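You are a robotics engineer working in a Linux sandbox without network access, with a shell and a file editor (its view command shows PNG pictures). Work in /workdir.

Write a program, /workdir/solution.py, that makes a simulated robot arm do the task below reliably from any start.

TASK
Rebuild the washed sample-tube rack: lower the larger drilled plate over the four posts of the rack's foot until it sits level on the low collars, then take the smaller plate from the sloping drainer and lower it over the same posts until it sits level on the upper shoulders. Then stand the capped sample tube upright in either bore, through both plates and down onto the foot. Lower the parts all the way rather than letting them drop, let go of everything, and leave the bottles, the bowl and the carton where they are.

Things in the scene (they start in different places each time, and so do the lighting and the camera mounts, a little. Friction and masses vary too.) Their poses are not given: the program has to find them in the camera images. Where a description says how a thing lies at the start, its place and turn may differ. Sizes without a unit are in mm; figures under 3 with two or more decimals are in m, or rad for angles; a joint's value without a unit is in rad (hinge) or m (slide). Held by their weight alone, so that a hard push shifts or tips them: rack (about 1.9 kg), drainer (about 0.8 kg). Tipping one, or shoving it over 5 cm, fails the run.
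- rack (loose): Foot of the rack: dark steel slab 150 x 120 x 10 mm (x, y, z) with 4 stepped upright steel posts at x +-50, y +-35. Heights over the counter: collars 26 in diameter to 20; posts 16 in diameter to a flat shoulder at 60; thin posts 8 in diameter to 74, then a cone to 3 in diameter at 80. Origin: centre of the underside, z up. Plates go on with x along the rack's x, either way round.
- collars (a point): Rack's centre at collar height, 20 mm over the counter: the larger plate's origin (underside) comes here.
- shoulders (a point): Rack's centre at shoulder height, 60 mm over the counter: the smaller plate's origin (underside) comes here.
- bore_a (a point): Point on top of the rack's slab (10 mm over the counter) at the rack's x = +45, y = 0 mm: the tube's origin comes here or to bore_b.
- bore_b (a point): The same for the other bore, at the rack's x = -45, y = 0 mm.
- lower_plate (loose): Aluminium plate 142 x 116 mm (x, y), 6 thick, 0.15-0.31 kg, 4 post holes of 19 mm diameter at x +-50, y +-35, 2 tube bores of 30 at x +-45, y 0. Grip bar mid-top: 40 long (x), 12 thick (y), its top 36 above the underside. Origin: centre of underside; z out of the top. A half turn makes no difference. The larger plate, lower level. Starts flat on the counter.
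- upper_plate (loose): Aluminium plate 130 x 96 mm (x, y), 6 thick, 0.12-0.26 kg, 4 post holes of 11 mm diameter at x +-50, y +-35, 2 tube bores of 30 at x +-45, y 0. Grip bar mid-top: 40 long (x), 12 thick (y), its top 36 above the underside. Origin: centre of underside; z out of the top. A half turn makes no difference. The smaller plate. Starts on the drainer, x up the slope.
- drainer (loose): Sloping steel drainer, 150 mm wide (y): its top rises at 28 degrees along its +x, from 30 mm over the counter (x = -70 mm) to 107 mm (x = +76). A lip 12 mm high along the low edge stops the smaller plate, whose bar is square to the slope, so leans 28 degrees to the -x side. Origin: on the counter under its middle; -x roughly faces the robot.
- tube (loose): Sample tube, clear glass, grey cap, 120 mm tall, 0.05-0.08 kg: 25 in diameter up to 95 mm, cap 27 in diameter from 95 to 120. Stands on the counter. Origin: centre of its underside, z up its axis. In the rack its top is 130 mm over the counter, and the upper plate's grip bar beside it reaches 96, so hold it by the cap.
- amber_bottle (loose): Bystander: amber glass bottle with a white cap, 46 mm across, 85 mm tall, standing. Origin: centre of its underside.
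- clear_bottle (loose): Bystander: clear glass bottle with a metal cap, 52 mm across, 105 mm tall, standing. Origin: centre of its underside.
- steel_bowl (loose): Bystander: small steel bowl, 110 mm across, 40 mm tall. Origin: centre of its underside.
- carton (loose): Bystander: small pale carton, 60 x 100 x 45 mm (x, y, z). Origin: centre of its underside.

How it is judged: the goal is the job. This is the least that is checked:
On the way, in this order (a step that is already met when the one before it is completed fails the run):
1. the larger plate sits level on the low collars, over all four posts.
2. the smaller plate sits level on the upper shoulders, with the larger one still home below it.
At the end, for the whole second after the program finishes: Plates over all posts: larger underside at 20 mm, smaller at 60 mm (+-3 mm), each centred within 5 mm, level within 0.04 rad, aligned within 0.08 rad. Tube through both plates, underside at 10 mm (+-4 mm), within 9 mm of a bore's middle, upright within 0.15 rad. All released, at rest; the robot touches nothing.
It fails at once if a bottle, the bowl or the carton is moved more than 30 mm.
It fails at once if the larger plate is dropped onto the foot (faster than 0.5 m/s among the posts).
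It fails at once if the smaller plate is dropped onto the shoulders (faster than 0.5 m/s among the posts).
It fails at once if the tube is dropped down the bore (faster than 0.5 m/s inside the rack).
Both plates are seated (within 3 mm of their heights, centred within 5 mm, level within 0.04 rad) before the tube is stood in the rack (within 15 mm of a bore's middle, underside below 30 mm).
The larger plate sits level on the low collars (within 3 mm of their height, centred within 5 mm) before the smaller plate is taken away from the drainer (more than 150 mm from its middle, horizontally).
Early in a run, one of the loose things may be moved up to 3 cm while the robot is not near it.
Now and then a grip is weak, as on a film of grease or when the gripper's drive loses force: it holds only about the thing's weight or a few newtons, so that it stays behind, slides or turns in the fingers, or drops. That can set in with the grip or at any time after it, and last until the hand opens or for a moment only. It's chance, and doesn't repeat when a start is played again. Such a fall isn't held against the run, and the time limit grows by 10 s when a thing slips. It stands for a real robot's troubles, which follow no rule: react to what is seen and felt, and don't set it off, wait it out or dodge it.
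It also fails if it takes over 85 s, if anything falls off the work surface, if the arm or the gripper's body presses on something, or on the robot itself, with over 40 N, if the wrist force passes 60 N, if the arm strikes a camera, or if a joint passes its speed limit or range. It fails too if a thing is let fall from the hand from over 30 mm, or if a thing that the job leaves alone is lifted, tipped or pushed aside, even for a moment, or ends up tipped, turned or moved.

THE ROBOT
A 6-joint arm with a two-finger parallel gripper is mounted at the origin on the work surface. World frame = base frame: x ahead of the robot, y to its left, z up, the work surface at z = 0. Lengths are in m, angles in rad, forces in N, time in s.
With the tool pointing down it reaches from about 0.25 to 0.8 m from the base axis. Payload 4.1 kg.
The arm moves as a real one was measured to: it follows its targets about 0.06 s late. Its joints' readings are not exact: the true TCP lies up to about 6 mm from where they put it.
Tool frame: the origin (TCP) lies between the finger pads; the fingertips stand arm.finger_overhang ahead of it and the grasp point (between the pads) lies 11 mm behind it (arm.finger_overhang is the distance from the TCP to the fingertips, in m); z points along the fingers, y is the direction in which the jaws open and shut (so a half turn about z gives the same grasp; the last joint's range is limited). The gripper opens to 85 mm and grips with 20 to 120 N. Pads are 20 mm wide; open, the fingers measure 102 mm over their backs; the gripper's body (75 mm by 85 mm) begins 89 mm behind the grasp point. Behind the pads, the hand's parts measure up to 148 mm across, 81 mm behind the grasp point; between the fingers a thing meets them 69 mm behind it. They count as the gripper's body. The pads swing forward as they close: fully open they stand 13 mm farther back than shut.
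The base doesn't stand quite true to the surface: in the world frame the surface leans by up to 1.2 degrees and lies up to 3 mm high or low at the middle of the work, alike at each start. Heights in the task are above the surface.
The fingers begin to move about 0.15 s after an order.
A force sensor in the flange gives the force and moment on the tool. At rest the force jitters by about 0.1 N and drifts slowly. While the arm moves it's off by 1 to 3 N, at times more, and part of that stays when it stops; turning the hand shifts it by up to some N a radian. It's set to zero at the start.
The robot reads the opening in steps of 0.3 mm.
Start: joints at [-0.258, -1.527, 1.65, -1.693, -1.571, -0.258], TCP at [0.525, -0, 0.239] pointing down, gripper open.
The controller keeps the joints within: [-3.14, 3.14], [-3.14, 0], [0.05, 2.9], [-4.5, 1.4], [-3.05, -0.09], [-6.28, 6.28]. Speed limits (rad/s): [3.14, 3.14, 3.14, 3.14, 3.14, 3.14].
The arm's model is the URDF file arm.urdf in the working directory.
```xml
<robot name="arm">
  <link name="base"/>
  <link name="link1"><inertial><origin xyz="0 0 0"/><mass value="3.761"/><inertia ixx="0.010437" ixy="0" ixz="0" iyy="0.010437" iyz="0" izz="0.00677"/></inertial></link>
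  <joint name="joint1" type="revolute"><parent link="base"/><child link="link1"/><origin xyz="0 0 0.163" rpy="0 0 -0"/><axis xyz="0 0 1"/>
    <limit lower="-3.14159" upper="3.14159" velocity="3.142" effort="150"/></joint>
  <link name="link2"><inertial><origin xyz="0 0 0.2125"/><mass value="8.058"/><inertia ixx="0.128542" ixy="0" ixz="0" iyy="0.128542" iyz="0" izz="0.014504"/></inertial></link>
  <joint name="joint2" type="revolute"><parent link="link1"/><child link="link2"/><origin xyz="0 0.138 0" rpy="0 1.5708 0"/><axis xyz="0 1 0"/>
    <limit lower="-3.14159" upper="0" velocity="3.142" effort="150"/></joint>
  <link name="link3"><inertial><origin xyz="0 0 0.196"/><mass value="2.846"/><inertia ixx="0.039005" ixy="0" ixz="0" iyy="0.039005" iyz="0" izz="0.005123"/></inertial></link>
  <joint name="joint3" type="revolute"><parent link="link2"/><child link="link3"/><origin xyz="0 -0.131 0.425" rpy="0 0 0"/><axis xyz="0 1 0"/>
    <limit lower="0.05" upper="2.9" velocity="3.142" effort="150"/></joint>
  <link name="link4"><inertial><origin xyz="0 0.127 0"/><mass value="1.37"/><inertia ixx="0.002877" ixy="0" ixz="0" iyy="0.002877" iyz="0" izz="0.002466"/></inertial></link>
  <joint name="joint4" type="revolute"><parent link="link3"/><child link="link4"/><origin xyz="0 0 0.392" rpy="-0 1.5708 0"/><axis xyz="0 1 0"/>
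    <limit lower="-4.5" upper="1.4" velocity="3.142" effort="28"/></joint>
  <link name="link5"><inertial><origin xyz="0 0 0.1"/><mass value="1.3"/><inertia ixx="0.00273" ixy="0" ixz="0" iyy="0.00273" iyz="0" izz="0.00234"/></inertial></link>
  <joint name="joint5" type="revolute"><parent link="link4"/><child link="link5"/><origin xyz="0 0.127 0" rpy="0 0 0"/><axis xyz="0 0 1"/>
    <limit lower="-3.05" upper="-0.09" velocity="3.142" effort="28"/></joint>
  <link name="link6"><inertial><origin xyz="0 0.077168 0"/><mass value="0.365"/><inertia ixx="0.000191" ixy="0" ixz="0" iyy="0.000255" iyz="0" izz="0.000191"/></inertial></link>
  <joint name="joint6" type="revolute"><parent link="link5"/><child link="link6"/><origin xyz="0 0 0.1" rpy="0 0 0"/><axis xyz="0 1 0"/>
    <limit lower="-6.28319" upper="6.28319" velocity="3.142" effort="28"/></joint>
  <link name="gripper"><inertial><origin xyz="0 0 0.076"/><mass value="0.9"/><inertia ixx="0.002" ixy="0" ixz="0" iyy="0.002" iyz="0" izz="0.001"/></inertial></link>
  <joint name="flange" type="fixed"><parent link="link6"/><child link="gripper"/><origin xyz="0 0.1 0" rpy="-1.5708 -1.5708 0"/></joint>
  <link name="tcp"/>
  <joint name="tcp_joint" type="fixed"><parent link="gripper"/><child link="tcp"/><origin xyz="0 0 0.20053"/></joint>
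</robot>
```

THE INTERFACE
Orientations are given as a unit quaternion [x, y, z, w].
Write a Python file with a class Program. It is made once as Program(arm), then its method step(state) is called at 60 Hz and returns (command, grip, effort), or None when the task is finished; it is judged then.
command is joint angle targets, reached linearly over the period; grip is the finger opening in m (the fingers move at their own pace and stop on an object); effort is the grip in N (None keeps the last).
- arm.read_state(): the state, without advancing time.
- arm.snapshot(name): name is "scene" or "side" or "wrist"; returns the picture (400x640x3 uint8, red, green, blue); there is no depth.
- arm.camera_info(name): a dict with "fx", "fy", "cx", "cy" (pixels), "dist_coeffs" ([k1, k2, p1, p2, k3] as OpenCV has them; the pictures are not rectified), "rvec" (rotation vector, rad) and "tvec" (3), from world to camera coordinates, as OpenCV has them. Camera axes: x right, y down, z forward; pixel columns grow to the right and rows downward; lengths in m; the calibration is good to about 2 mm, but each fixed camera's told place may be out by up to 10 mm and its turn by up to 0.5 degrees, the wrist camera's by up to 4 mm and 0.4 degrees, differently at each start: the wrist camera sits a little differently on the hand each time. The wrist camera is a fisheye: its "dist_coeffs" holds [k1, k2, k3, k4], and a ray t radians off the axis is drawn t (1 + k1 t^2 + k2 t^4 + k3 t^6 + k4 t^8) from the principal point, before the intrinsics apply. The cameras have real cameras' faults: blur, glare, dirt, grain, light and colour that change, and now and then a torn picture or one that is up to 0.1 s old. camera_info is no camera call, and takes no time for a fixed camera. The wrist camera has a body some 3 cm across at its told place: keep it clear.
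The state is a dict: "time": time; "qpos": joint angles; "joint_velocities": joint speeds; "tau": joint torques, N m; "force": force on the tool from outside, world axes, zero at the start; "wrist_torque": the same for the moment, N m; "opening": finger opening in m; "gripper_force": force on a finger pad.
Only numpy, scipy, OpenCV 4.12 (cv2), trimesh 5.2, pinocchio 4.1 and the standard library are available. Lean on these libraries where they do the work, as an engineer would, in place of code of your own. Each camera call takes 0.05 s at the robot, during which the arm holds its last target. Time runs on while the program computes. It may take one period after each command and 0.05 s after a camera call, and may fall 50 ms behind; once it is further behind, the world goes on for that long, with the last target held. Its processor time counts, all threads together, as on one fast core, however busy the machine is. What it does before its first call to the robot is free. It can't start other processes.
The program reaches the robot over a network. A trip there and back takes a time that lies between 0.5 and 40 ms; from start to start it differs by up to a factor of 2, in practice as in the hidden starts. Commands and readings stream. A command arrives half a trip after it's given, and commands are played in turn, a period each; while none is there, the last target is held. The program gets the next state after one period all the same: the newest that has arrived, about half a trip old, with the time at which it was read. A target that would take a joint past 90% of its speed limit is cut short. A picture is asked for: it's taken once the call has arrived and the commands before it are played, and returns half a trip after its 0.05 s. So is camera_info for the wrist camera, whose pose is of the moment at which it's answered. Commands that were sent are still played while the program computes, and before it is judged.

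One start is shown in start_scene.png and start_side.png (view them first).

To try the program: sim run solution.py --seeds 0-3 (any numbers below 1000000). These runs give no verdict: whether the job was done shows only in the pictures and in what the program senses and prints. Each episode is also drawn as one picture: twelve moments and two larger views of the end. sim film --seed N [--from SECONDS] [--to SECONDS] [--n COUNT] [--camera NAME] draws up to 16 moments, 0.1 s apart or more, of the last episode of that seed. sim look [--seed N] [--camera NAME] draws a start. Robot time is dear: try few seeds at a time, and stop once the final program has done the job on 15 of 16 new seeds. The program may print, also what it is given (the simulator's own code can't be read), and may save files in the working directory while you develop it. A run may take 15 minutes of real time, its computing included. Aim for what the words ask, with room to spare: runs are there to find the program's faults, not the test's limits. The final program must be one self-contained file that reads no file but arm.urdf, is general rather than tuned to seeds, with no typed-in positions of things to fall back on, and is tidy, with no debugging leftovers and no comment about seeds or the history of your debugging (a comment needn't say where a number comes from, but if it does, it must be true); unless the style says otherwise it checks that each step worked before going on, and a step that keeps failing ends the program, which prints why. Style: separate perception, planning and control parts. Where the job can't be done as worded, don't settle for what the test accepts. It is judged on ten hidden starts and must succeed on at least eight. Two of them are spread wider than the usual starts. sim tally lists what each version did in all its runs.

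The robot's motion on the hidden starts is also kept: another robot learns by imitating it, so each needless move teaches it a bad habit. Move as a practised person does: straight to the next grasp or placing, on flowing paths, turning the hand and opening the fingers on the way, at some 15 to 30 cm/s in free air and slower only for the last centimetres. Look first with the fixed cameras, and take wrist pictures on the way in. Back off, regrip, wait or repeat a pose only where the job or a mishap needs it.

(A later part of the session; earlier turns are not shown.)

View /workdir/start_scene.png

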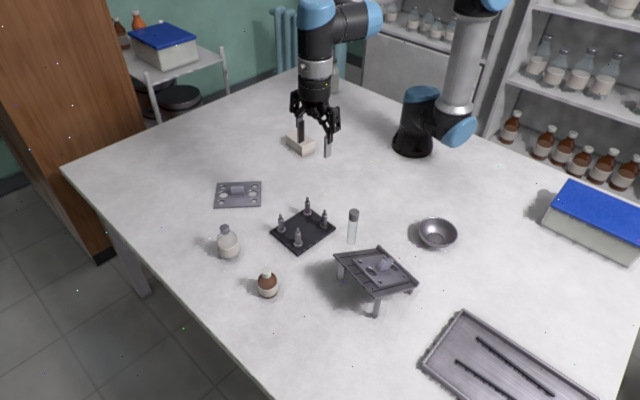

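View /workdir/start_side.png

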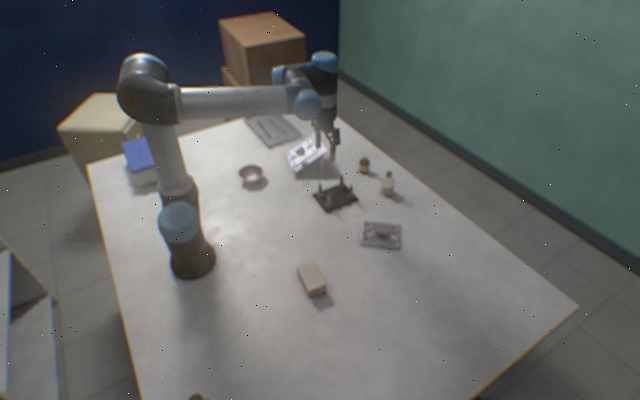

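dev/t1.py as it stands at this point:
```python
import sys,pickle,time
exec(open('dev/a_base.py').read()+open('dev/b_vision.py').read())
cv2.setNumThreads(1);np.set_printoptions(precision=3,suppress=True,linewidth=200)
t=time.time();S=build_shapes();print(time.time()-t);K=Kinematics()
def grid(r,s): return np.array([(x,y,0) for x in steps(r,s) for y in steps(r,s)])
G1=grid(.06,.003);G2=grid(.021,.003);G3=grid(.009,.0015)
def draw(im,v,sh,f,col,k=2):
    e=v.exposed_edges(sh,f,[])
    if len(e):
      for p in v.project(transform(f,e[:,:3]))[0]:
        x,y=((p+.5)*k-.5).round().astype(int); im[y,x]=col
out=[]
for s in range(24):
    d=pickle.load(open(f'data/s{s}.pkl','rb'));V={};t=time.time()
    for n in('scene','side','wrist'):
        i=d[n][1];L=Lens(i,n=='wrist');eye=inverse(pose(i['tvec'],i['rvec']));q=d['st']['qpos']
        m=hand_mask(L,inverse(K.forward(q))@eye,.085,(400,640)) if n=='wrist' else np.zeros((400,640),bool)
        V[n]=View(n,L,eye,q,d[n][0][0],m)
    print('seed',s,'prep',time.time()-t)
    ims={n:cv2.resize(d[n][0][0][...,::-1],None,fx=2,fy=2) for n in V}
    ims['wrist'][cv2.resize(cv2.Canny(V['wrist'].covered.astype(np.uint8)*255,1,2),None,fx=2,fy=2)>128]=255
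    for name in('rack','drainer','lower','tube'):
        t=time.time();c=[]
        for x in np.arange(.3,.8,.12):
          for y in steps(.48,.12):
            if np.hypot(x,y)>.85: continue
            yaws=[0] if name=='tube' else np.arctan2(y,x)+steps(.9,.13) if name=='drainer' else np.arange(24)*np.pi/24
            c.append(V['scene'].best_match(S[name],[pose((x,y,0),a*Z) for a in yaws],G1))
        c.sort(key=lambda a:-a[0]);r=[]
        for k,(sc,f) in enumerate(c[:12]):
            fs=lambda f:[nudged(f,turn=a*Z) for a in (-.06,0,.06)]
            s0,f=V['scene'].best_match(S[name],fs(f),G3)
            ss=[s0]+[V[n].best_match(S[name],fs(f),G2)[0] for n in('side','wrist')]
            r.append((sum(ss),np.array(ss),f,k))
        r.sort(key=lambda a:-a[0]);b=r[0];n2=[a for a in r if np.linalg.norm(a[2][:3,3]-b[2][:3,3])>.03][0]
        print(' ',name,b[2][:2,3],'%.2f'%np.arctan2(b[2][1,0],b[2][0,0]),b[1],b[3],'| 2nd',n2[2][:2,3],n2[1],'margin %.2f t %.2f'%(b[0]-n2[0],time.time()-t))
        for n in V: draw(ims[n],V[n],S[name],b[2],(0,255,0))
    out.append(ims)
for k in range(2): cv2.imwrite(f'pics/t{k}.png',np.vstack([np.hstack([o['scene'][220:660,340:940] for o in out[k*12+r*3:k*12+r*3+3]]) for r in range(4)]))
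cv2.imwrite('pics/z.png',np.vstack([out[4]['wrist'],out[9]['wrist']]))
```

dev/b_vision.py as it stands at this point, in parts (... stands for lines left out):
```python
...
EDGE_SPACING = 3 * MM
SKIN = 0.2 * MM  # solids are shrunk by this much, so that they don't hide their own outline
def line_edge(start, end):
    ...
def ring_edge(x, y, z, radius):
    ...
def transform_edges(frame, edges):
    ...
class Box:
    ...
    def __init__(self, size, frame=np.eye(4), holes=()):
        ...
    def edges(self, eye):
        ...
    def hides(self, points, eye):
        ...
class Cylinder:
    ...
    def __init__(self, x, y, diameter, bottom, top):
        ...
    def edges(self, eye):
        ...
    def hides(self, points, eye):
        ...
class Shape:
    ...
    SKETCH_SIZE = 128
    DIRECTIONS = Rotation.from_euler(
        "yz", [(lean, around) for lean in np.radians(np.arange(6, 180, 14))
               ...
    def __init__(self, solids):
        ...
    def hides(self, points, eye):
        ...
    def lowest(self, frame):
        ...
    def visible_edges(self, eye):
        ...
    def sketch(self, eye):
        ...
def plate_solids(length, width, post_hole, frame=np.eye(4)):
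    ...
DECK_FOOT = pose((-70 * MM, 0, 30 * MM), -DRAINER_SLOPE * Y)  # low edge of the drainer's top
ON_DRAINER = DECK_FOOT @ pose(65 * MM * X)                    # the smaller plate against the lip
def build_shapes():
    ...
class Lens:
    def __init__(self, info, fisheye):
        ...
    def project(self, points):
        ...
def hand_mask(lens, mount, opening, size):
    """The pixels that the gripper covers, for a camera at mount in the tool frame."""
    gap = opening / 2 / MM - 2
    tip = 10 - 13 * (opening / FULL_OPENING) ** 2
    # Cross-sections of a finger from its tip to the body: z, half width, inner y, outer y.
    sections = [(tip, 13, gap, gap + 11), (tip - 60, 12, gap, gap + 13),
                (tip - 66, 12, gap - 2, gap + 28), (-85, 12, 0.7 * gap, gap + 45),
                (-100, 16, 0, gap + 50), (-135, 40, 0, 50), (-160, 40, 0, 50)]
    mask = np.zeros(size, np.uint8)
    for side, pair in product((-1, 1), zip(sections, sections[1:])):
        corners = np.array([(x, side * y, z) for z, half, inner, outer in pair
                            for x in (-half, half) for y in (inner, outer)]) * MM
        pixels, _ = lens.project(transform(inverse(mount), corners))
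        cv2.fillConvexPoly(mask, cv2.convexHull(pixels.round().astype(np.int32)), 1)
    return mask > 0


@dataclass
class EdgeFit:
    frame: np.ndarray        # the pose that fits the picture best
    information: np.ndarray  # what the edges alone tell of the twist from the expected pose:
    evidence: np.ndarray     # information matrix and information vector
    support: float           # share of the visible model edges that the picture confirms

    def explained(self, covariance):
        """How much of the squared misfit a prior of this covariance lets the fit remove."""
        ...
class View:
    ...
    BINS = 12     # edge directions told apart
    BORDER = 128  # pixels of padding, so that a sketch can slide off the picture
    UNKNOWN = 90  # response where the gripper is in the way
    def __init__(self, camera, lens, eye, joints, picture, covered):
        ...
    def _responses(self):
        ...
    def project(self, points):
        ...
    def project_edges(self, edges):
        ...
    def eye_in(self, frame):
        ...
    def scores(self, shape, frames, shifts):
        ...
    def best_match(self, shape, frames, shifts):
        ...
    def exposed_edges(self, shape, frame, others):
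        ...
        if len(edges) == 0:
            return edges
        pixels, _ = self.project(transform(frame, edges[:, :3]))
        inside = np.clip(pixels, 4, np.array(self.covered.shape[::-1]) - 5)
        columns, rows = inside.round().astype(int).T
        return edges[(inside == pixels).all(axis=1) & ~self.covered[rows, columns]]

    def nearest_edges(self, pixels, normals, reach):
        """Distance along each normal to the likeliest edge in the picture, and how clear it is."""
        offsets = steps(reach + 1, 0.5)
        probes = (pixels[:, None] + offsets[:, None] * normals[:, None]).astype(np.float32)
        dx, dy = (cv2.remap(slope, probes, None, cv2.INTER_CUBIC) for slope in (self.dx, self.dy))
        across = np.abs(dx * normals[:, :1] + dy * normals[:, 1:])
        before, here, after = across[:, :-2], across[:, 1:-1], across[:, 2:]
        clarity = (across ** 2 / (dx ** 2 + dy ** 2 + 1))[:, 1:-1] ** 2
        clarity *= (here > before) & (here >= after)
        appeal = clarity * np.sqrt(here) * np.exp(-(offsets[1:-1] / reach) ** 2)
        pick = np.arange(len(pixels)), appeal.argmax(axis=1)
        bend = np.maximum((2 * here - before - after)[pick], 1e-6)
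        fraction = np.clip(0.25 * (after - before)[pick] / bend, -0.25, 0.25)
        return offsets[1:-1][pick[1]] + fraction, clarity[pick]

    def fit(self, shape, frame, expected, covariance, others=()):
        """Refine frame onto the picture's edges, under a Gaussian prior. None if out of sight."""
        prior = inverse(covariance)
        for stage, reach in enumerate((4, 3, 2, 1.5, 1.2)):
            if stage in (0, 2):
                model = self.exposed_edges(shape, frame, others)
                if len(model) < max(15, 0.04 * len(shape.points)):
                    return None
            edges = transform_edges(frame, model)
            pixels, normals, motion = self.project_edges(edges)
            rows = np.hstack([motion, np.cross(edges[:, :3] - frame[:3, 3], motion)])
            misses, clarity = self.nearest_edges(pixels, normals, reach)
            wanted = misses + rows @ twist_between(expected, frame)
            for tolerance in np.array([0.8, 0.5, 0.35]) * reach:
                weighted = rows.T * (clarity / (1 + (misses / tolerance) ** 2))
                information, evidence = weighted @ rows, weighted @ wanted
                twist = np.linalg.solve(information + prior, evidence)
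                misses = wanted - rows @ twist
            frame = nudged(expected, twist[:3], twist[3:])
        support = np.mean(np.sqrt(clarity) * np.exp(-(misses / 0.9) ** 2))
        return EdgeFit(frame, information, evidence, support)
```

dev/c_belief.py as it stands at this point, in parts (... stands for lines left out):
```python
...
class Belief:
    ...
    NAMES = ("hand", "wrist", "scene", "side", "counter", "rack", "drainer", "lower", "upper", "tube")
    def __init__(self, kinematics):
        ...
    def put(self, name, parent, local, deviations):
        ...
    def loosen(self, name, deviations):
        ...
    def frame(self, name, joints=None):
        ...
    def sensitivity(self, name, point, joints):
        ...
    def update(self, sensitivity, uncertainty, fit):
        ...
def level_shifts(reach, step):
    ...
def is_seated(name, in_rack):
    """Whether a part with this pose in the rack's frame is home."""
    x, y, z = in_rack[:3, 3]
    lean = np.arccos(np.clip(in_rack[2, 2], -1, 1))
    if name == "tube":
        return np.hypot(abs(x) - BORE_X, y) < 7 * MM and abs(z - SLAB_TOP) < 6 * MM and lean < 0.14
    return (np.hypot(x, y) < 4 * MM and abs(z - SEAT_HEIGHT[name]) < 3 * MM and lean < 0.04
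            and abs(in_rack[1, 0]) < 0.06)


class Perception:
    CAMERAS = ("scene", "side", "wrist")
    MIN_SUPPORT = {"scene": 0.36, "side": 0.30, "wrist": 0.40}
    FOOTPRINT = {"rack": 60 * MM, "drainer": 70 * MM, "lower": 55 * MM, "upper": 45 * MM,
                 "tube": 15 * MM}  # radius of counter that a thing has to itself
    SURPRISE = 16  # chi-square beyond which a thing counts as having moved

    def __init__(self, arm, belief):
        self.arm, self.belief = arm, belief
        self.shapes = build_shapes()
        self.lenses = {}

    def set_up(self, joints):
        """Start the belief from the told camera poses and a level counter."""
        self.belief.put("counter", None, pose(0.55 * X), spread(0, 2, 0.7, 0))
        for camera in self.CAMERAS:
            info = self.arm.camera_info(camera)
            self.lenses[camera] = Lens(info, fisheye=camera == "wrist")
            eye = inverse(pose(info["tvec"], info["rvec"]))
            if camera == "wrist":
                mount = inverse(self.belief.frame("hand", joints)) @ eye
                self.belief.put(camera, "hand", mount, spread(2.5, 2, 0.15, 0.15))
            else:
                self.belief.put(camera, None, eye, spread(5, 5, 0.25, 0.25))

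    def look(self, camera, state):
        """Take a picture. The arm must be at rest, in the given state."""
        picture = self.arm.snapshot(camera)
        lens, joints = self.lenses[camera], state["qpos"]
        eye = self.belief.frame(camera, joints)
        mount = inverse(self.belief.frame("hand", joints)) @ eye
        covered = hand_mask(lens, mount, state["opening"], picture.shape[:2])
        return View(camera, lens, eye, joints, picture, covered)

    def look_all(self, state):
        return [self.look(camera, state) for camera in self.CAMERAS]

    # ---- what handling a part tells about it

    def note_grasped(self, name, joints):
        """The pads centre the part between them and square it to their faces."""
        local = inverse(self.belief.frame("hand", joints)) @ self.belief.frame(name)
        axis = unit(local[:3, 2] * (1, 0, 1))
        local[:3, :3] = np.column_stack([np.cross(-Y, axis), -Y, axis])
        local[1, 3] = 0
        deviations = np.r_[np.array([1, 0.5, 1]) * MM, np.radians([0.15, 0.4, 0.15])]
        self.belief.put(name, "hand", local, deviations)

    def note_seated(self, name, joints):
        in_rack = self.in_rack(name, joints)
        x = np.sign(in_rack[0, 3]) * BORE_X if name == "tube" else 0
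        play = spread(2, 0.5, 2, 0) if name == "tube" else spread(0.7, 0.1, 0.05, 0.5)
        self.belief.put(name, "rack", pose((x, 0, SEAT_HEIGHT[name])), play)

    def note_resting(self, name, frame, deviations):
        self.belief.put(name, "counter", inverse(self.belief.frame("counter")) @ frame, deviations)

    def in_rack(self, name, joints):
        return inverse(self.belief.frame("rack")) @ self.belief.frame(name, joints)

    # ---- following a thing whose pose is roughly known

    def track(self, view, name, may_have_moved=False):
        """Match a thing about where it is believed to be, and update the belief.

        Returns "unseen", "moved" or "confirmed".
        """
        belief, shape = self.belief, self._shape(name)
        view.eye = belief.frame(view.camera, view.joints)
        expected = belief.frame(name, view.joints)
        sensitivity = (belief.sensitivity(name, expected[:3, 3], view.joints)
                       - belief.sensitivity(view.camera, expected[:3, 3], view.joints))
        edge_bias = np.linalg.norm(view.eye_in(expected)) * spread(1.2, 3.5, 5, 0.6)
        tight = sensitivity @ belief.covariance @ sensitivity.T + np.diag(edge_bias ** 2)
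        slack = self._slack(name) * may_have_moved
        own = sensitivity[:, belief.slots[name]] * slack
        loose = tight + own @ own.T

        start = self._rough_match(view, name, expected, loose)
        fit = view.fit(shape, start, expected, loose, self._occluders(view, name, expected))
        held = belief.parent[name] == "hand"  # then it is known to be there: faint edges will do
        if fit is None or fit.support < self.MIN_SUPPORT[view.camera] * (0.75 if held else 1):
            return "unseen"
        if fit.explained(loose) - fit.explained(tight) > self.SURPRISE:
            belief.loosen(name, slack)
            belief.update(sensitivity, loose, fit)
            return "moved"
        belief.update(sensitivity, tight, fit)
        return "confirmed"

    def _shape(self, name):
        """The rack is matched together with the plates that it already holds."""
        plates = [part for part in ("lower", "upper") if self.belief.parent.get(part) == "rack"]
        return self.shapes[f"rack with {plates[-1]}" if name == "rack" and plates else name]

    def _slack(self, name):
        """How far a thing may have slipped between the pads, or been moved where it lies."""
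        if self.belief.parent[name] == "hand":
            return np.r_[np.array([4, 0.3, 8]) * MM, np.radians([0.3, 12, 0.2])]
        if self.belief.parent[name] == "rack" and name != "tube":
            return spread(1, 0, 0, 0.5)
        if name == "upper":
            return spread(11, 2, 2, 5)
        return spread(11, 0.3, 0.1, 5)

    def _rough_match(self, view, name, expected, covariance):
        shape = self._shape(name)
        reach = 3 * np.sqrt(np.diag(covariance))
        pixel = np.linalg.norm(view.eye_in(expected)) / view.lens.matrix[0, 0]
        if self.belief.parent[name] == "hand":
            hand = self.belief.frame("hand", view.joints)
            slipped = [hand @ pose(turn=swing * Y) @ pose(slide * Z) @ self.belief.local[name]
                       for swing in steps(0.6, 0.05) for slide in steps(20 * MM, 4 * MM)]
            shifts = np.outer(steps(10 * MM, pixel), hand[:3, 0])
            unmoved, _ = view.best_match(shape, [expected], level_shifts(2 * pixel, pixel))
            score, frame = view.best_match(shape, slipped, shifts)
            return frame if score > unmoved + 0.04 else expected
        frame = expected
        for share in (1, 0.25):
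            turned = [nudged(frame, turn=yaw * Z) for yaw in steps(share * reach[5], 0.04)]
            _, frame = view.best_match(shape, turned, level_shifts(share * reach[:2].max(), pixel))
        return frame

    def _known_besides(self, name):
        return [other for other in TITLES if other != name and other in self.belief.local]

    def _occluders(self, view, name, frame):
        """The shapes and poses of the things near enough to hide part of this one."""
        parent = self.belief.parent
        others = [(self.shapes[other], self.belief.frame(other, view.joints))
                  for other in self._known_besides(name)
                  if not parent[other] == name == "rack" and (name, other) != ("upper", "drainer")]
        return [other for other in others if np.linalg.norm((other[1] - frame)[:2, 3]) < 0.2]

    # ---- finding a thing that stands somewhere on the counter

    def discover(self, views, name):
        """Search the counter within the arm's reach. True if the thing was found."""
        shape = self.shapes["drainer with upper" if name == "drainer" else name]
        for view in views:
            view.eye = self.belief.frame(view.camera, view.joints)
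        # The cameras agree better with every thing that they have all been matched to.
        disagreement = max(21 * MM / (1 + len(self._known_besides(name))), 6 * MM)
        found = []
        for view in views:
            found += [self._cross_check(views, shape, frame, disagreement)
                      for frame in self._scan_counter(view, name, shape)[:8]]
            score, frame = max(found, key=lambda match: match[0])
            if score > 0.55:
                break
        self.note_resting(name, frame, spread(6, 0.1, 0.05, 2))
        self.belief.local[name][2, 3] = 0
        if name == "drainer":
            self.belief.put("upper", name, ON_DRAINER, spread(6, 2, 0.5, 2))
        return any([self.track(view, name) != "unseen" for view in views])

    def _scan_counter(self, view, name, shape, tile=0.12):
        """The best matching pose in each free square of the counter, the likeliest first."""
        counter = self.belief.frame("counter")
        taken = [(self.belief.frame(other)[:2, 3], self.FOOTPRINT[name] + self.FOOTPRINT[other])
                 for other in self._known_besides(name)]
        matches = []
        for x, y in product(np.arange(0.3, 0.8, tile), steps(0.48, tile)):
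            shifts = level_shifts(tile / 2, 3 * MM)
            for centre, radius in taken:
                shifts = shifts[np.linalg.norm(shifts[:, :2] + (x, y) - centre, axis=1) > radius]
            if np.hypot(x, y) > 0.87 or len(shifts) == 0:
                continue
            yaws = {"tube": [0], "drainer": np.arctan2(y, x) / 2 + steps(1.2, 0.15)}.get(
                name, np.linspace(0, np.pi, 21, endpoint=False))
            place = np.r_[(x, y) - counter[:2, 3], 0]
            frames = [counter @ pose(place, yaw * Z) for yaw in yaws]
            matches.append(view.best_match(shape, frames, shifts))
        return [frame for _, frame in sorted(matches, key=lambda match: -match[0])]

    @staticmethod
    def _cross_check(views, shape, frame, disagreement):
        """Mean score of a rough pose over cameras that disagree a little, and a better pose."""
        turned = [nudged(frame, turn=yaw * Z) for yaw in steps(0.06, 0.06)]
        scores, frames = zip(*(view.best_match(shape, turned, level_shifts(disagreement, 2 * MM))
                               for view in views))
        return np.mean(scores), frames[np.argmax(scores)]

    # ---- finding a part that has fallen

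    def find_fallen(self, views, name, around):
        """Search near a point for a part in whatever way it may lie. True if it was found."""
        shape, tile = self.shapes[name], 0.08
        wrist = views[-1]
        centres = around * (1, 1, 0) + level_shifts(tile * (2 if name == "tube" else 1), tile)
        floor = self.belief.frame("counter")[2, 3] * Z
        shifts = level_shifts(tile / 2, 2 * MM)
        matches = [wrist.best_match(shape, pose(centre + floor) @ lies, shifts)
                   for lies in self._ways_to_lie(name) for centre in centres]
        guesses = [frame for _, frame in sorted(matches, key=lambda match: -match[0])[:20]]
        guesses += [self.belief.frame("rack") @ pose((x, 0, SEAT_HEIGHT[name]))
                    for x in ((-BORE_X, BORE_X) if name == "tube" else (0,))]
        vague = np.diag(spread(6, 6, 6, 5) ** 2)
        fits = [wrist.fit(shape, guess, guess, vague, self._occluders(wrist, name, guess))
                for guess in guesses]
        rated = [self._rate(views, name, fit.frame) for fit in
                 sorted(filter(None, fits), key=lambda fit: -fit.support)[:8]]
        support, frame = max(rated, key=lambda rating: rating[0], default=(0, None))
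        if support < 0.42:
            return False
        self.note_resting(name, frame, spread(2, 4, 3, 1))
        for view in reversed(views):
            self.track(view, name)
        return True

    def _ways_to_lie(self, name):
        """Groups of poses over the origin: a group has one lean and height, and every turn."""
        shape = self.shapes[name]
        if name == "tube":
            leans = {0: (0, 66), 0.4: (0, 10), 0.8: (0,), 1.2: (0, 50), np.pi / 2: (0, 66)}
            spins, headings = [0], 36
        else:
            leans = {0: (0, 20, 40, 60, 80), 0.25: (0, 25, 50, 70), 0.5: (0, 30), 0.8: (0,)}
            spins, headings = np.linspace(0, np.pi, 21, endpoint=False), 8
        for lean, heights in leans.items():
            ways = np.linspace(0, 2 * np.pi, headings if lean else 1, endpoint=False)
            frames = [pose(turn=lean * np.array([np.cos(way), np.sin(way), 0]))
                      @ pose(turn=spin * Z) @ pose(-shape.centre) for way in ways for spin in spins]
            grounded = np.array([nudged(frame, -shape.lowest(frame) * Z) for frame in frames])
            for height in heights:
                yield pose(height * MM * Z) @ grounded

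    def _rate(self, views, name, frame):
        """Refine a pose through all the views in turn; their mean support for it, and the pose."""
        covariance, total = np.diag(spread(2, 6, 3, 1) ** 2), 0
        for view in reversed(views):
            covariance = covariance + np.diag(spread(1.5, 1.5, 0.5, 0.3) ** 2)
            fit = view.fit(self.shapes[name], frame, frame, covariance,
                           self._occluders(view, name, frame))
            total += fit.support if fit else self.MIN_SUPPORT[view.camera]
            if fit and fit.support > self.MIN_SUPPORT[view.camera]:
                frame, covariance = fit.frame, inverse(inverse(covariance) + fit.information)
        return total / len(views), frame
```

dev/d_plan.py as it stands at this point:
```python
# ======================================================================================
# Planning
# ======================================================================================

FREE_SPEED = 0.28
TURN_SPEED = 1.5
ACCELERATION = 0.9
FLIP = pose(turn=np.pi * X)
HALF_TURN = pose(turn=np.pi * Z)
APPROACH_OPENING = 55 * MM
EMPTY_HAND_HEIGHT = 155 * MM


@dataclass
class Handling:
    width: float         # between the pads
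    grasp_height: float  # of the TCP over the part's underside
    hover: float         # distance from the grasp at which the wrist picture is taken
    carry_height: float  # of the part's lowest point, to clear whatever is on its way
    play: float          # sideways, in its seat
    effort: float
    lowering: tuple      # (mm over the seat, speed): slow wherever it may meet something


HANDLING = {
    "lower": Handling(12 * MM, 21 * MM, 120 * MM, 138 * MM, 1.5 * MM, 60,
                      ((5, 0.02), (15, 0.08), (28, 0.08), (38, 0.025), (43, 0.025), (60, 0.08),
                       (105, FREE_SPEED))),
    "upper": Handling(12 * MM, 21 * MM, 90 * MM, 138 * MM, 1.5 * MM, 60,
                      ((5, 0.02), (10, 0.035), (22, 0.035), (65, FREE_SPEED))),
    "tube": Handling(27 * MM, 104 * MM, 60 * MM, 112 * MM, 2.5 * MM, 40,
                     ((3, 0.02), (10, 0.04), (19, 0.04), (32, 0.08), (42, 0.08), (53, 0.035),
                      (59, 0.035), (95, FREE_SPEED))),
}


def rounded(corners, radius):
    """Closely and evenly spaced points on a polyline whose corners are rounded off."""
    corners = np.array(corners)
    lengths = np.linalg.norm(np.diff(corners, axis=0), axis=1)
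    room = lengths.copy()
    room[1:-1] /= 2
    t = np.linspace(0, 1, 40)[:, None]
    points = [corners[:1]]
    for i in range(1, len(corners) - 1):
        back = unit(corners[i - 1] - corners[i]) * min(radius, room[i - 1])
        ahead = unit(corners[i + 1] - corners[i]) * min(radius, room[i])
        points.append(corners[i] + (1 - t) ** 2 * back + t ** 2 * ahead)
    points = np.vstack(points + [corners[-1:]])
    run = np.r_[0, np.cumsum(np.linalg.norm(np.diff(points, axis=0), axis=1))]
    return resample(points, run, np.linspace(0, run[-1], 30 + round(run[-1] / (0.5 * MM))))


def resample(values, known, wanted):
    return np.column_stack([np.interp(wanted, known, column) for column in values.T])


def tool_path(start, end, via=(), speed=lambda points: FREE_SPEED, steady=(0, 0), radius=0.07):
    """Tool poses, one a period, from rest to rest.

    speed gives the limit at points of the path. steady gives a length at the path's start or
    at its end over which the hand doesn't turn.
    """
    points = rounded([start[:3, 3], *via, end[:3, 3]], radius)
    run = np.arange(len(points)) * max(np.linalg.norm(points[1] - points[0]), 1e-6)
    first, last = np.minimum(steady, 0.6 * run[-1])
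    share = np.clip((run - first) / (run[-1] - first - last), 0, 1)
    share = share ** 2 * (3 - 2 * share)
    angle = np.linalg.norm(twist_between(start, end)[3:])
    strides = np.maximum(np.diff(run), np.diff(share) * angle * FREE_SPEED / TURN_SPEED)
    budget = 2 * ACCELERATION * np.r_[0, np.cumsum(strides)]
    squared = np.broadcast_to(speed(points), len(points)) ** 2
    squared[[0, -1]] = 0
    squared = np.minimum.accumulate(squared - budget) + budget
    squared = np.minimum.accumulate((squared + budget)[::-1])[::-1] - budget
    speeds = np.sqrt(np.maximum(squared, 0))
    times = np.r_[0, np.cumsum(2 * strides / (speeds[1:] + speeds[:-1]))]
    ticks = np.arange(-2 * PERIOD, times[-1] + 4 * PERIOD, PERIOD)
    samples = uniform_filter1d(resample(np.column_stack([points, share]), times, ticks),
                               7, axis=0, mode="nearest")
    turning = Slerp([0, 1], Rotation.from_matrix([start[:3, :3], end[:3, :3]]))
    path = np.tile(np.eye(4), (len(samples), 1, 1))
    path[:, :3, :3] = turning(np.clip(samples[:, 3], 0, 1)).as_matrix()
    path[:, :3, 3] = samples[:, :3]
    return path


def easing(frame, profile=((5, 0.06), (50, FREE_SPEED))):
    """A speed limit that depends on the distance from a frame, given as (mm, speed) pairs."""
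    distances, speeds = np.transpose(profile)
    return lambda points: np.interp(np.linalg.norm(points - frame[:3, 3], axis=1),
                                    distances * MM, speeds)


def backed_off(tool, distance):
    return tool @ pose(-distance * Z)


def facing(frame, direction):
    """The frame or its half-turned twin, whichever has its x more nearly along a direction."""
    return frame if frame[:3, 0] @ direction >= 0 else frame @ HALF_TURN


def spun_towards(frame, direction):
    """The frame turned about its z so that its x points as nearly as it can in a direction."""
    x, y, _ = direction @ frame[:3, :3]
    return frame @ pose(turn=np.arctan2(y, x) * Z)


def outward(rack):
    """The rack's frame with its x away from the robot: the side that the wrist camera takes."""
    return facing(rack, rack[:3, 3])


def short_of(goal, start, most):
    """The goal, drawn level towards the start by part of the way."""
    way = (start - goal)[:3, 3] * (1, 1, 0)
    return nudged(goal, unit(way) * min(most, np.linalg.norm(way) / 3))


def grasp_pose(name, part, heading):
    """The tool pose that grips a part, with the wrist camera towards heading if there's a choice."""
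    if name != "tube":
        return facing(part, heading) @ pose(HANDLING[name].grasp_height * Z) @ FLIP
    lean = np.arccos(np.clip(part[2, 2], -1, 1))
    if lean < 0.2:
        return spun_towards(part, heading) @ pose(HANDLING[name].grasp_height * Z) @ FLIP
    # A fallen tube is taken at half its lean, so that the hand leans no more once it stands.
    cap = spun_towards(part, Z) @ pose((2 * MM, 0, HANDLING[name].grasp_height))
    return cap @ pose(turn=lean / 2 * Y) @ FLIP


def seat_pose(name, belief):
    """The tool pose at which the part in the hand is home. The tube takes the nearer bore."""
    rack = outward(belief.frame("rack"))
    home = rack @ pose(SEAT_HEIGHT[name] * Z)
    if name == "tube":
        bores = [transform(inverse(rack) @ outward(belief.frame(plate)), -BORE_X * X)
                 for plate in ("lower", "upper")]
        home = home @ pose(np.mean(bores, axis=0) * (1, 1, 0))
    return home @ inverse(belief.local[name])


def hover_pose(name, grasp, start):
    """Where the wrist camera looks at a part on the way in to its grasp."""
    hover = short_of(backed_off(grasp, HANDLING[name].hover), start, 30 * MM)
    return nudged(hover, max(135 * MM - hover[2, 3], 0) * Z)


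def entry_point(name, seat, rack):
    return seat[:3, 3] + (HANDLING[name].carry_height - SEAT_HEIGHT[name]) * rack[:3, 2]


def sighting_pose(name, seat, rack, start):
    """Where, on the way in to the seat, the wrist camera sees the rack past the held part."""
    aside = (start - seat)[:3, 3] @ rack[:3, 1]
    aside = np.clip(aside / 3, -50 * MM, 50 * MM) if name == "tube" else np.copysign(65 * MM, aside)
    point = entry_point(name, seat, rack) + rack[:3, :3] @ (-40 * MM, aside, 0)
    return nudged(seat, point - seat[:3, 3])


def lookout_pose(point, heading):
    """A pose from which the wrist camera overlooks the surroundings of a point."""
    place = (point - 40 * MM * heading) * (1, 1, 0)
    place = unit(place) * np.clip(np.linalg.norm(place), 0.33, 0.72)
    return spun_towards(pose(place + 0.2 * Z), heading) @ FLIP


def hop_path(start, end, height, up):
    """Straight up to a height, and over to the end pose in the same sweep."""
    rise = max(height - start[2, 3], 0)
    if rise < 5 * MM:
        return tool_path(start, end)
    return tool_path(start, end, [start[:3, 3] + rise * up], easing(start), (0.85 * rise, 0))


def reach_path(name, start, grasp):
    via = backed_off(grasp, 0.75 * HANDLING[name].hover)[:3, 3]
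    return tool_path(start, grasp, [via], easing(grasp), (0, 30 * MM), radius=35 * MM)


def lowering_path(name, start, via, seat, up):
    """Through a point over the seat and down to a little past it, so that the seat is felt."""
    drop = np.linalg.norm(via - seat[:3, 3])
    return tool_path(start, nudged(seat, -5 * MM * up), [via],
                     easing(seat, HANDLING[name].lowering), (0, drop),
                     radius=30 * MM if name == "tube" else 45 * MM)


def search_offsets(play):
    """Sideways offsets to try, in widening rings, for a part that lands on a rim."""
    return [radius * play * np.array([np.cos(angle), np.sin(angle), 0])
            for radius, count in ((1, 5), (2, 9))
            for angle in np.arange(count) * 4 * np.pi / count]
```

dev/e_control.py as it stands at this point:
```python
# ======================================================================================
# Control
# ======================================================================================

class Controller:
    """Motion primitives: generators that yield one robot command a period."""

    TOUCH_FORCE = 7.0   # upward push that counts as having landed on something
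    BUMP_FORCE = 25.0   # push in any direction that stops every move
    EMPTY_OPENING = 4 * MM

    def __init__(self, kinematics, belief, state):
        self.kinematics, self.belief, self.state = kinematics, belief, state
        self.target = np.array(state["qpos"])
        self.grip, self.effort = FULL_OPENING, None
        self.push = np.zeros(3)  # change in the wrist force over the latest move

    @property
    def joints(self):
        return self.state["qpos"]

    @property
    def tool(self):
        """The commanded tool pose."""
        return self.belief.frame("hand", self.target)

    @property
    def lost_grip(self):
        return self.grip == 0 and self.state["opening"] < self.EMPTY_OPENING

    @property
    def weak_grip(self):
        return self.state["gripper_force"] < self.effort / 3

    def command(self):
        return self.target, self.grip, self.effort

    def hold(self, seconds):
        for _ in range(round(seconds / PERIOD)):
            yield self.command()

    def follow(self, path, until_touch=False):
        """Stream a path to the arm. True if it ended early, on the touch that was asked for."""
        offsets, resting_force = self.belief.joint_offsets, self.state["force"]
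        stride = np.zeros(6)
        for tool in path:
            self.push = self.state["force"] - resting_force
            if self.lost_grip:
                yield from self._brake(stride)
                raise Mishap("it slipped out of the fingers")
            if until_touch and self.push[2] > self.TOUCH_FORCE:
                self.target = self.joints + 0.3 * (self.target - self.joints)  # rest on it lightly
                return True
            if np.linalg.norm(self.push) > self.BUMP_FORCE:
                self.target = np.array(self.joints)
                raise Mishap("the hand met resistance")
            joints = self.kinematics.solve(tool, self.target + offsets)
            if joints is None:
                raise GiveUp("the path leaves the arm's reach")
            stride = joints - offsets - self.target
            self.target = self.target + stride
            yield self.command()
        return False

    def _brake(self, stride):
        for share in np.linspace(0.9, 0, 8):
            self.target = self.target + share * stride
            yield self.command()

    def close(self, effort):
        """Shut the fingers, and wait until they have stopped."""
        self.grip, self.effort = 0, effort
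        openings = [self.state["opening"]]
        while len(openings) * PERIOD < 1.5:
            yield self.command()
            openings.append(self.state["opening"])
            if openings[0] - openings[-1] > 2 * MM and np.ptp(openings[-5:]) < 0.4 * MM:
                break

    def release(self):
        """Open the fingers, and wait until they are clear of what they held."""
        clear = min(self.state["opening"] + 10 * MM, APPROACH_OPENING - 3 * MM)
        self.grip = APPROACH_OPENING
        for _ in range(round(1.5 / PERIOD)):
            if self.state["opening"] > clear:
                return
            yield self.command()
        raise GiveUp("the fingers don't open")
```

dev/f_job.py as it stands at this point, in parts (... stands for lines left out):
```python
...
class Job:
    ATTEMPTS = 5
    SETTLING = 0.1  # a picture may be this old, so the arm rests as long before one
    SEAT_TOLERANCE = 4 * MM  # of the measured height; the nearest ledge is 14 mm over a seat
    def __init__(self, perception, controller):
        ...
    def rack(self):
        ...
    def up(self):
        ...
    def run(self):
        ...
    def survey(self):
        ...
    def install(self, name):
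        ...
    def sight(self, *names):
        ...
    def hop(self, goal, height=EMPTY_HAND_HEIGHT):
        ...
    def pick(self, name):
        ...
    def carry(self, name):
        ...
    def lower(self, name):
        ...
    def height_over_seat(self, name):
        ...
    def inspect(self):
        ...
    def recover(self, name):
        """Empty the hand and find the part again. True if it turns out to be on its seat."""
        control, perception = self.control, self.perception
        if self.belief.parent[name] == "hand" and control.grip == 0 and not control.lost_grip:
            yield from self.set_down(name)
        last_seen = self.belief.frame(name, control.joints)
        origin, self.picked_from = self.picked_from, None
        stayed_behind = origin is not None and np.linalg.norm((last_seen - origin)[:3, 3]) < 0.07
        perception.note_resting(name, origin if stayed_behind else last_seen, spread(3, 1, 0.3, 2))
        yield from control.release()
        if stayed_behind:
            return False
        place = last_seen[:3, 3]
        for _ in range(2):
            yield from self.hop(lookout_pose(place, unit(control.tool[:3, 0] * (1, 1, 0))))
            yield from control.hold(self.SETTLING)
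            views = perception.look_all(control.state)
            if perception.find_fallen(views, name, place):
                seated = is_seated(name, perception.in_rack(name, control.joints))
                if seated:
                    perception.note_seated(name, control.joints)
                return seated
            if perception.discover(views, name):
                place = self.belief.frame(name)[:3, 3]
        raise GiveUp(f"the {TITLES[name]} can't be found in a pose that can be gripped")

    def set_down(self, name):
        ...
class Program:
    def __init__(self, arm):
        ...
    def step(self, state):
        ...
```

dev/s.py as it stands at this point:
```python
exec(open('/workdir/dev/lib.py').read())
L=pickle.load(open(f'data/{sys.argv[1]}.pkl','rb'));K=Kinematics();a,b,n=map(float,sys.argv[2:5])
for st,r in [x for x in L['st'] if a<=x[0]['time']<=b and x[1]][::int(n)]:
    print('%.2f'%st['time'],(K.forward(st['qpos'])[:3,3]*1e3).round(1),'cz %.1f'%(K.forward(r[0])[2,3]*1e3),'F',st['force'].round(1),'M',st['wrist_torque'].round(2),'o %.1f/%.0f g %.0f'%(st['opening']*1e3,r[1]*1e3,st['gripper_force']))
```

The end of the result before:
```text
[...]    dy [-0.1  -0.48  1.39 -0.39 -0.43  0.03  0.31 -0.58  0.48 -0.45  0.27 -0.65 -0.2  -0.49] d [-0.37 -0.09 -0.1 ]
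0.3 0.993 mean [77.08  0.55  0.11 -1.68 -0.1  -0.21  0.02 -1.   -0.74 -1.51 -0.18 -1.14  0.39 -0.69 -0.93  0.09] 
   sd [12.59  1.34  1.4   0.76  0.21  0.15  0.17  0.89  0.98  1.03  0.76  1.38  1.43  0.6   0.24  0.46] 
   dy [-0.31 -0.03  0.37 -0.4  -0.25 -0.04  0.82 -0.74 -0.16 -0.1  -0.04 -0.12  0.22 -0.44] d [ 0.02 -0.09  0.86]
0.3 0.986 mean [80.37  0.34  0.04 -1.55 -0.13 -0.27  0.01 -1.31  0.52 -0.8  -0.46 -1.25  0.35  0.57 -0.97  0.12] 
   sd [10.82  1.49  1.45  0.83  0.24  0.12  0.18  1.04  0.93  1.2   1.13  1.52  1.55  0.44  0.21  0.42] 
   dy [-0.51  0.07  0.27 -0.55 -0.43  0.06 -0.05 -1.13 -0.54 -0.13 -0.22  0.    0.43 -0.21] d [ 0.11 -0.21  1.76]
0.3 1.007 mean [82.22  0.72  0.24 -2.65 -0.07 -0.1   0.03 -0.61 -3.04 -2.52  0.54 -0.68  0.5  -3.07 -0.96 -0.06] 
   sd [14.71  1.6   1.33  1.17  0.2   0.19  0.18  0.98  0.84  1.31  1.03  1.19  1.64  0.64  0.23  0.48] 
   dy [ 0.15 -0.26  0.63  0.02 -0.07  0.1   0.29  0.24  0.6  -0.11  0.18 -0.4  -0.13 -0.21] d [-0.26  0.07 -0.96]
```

```bash
cd /workdir; python3 - <<'E'
exec(open('dev/ed.py').read())
ed('b_vision.py','''that the picture confirms

''','''that the picture confirms
    exposure: float          # share of the model's near side that nothing else hides

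''','''        return EdgeFit(frame, information, evidence, support)''','''        exposure = len(model) / len(shape.visible_edges(self.eye_in(frame)))
        return EdgeFit(frame, information, evidence, support, exposure)''',
'''    def nearest_edges(self''','''    def mute(self, things):
        """Wipe out the edges that these (shape, frame)s explain, so that nothing else claims them."""
        marks = np.zeros(self.covered.shape, np.uint8)
        for shape, frame in things:
            edges = self.exposed_edges(shape, frame, ())
            if len(edges):
                columns, rows = self.project(transform(frame, edges[:, :3]))[0].round().astype(int).T
                marks[rows, columns] = 1
        explained = cv2.dilate(marks, cv2.getStructuringElement(cv2.MORPH_ELLIPSE, (5, 5))) > 0
        self.dx[explained] = self.dy[explained] = 0
        self.covered = self.covered | explained
        self.responses = self._responses()

    def nearest_edges(self''')
p='dev/c_belief.py';s=open(p).read()
s=s.replace('spread(2.5, 2, 0.15, 0.15)','spread(2.5, 2, 0.22, 0.22)')
s=s.replace('''abs(z - SEAT_HEIGHT[name]) < 3 * MM and lean < 0.04
''','''abs(z - SEAT_HEIGHT[name]) < 5 * MM and lean < 0.06
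''').replace('''is home."""
    x, y, z''','''is home, as far as cameras can tell."""
    x, y, z''')
s=s.replace('''self._scan_counter(view, name, shape)[:8]]''','''self._scan_counter(view, name, shape, self._stances(name))[:8]]''')
a=s.index("    def _scan_counter");b=s.index("    @staticmethod\n    def _cross_check")
s=s[:a]+'''    @staticmethod
    def _stances(name):
        yaws = {"tube": [0], "drainer": steps(1.5, 0.15)}.get(name, steps(1.5, 0.15))
        return np.array([pose(turn=yaw * Z) for yaw in yaws])

    def _scan_counter(self, view, name, shape, stances, tile=0.12):
        """The best matching stance in each free square of the counter, the likeliest first."""
        counter = self.belief.frame("counter")
        taken = [(self.belief.frame(other)[:2, 3], self.FOOTPRINT[name] + self.FOOTPRINT[other])
                 for other in self._known_besides(name)]
        matches = []
        for x, y in product(np.arange(0.3, 0.8, tile), steps(0.48, tile)):
            shifts = level_shifts(tile / 2, 3 * MM)
            for centre, radius in taken:
                shifts = shifts[np.linalg.norm(shifts[:, :2] + (x, y) - centre, axis=1) > radius]
            if np.hypot(x, y) < 0.87 and len(shifts):
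                place = counter @ pose(np.r_[(x, y) - counter[:2, 3], 0])
                matches.append(view.best_match(shape, place @ stances, shifts))
        return [frame for _, frame in sorted(matches, key=lambda match: -match[0])]

'''.replace('''{"tube": [0], "drainer": steps(1.5, 0.15)}.get(name, steps(1.5, 0.15))''','''[0] if name == "tube" else steps(1.5, 0.15)''')+s[b:]
a=s.index("    def find_fallen")
s=s[:a]+'''    def find_fallen(self, views, name, around):
        """Search for a part in whatever way it may lie, most closely near a point. True if found."""
        shape, tile = self.shapes[name], 0.08
        *fixed, wrist = views
        self.track(wrist, "rack", may_have_moved=True)
        guesses = [self.belief.frame("rack") @ pose((x, 0, SEAT_HEIGHT[name]))
                   for x in ((-BORE_X, BORE_X) if name == "tube" else (0,))]
        rated = self._rate_guesses(views, name, guesses)

        guesses = []
        if name == "tube":  # it has few edges of its own, and it may have rolled far
            for view in views:
                view.mute([(self._shape(other), self.belief.frame(other))
                           for other in ("rack", "drainer")])
            stances = np.vstack([self._leaning(name, lean) for lean in (0, np.pi / 2)])
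            for view in fixed:
                guesses += self._scan_counter(view, name, shape, stances)[:8]
        centres = around * (1, 1, 0) + level_shifts(tile, tile)
        shifts = level_shifts(tile / 2, 2 * MM)
        matches = []
        for lean, heights in self.TUBE_LIES if name == "tube" else self.PLATE_LIES:
            stances = self._leaning(name, lean)
            matches += [wrist.best_match(shape, pose(centre + height * MM * Z) @ stances, shifts)
                        for height in heights for centre in centres]
        guesses += [frame for _, frame in sorted(matches, key=lambda match: -match[0])[:12]]
        rated += self._rate_guesses(views, name, guesses)

        rating, frame = max(rated, key=lambda pair: pair[0])
        if rating < self.MIN_RATING:
            return False
        self.note_resting(name, frame, spread(2, 4, 3, 1))
        for view in reversed(views):
            self.track(view, name)
        return True

    def _leaning(self, name, lean):
        """Poses over the origin that touch the ground at one lean, in every direction and turn."""
        shape = self.shapes[name]
        count = 1 if lean == 0 else 36 if name == "tube" else 8
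        frames = [pose(turn=lean * np.array([np.cos(way), np.sin(way), 0])) @ stance
                  @ pose(-shape.centre)
                  for way in np.linspace(0, 2 * np.pi, count, endpoint=False)
                  for stance in self._stances(name)]
        return np.array([nudged(frame, -shape.lowest(frame) * Z) for frame in frames])

    def _rate_guesses(self, views, name, guesses):
        """Refine each pose through all the views; their summed support beyond chance, and it."""
        rated = []
        for frame in guesses:
            covariance, rating = np.diag(spread(5, 6, 6, 5) ** 2), 0
            for view in sorted(views, key=lambda view: view.camera != "wrist"):
                fit = view.fit(self.shapes[name], frame, frame, covariance,
                               self._occluders(view, name, frame))
                if fit is None:
                    continue
                rating += fit.exposure * (fit.support - 0.75 * self.MIN_SUPPORT[view.camera])
                if fit.support > self.MIN_SUPPORT[view.camera]:
                    frame = fit.frame
                    covariance = (inverse(inverse(covariance) + fit.information)
                                  + np.diag(spread(1.5, 1.5, 0.5, 0.3) ** 2))
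            rated.append((rating, frame))
        return rated


'''
s=s.replace('''as having moved
''','''as having moved
    MIN_RATING = 0.25
    # How a fallen part may lie: its lean, and heights in mm of its lowest point.
    PLATE_LIES = ((0, (0, 20, 40, 60, 80)), (0.25, (0, 25, 50, 70)), (0.5, (0, 30)), (0.8, (0,)))
    TUBE_LIES = ((0, (0, 66)), (0.4, (0,)), (0.8, (0,)), (1.2, (0, 40)), (np.pi / 2, (0, 66)))
''')
open(p,'w').write(s)
ed('d_plan.py','pose((2 * MM, 0, HANDLING','pose((4 * MM, 0, HANDLING')
ed('e_control.py','''            if self.lost_grip:
                yield from self._brake(stride)
                raise Mishap("it slipped out of the fingers")
''','','''                raise Mishap("the hand met resistance")
''','''                raise Mishap("the hand met resistance")
            if self.lost_grip:
                if not until_touch:
                    yield from self._brake(stride)
                raise Mishap("it slipped out of the fingers")
''','''            self.target = self.target + stride
            yield self.command()
        return False''','''            periods = 1 + int(np.abs(stride).max() / (self.JOINT_SPEED * PERIOD))
            stride /= periods
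            for _ in range(periods):
                self.target = self.target + stride
                yield self.command()
        return False''','''    EMPTY_OPENING''','''    JOINT_SPEED = 2.4
    EMPTY_OPENING''',
'if np.linalg.norm(self.push) > self.BUMP_FORCE:','if min(np.linalg.norm([self.push, self.state["force"]], axis=1)) > self.BUMP_FORCE:')
ed('f_job.py','''        stayed_behind = origin is not None and np.linalg.norm((last_seen - origin)[:3, 3]) < 0.07
''','''        stayed_behind = origin is not None and np.all(
            np.abs(last_seen - origin)[:3, 3] < np.array([25, 25, 95]) * MM)
''','''            if perception.discover(views, name):
                place = self.belief.frame(name)[:3, 3]
''','''            if name != "tube" and perception.discover(views, name):
                place = self.belief.frame(name)[:3, 3]
''')
E
cat > dev/t6.py <<'E'
exec(open('/workdir/dev/lib.py').read())
import copy
S=build_shapes();build_shapes=lambda:S;K=Kinematics()
class Arm:
    def snapshot(s,n): return s.pic
RR=[];o=Perception._rate_guesses
def f(*a): r=o(*a);RR.extend(r);return r
Perception._rate_guesses=f
for tag in sys.argv[1:]:
    L=pickle.load(open(f'data/{tag}.pkl','rb'));A=Arm();B=Belief(K);P=Perception(A,B);P.lenses={c:Lens(i,c=='wrist') for c,i in L['info'].items()}
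    for i,l in enumerate(L['looks']):
        if i>2 and l[0]=='scene':
            B.__dict__.update(copy.deepcopy(l[3]));V=[];RR.clear();t=time.time()
            for c,s,A.pic,_ in L['looks'][i:i+3]: V.append(P.look(c,s))
            n=[n for n in('lower','upper','tube') if B.parent[n]!='rack'][0]
            ok=P.find_fallen(V,n,B.frame(n)[:3,3]);RR.sort(key=lambda r:-r[0])
            print(tag,i,n,ok,'%.1fs'%(time.time()-t),B.frame(n)[:3,3],B.frame(n)[:3,2],'%.2f'%RR[0][0],[('%.2f'%r,f[:3,3]) for r,f in RR if np.linalg.norm((f-RR[0][1])[:3,3])>.02][:2])
E
python3 dev/t6.py D7 D8 D9 D10 D11
```

```text
D7 4 lower True 2.4s [ 0.54   0.231 -0.002] [0.015 0.003 1.   ] 0.87 [('0.39', array([0.569, 0.069, 0.   ])), ('0.39', array([0.569, 0.069, 0.   ]))]
D8 7 upper False 1.8s [0.567 0.1   0.134] [0.003 0.018 1.   ] 0.11 [('0.06', array([0.443, 0.055, 0.02 ])), ('0.05', array([0.614, 0.049, 0.051]))]
D9 12 tube True 1.0s [0.299 0.02  0.011] [ 0.328  0.944 -0.035] 0.32 [('0.25', array([0.393, 0.154, 0.006])), ('0.19', array([ 0.625, -0.09 ,  0.009]))]
D9 16 tube True 1.0s [0.232 0.043 0.008] [ 0.282  0.959 -0.015] 0.34 [('0.30', array([ 0.62 , -0.099,  0.002])), ('0.24', array([ 0.51 ,  0.595, -0.003]))]
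D9 21 tube True 1.0s [ 0.512  0.593 -0.006] [ 0.004 -1.     0.019] 0.34 [('0.29', array([ 0.584,  0.476, -0.002])), ('0.23', array([0.234, 0.047, 0.01 ]))]
D10 7 upper True 2.1s [ 0.531 -0.104  0.064] [-0.021  0.041  0.999] 0.77 [('0.17', array([ 0.534, -0.115,  0.039])), ('0.03', array([ 0.53 , -0.11 ,  0.002]))]
D11 11 tube True 1.0s [ 0.493  0.077 -0.005] [-0.002  0.016  1.   ] 1.03 [('0.21', array([0.494, 0.078, 0.063])), ('0.20', array([ 0.465, -0.008,  0.001]))]
```

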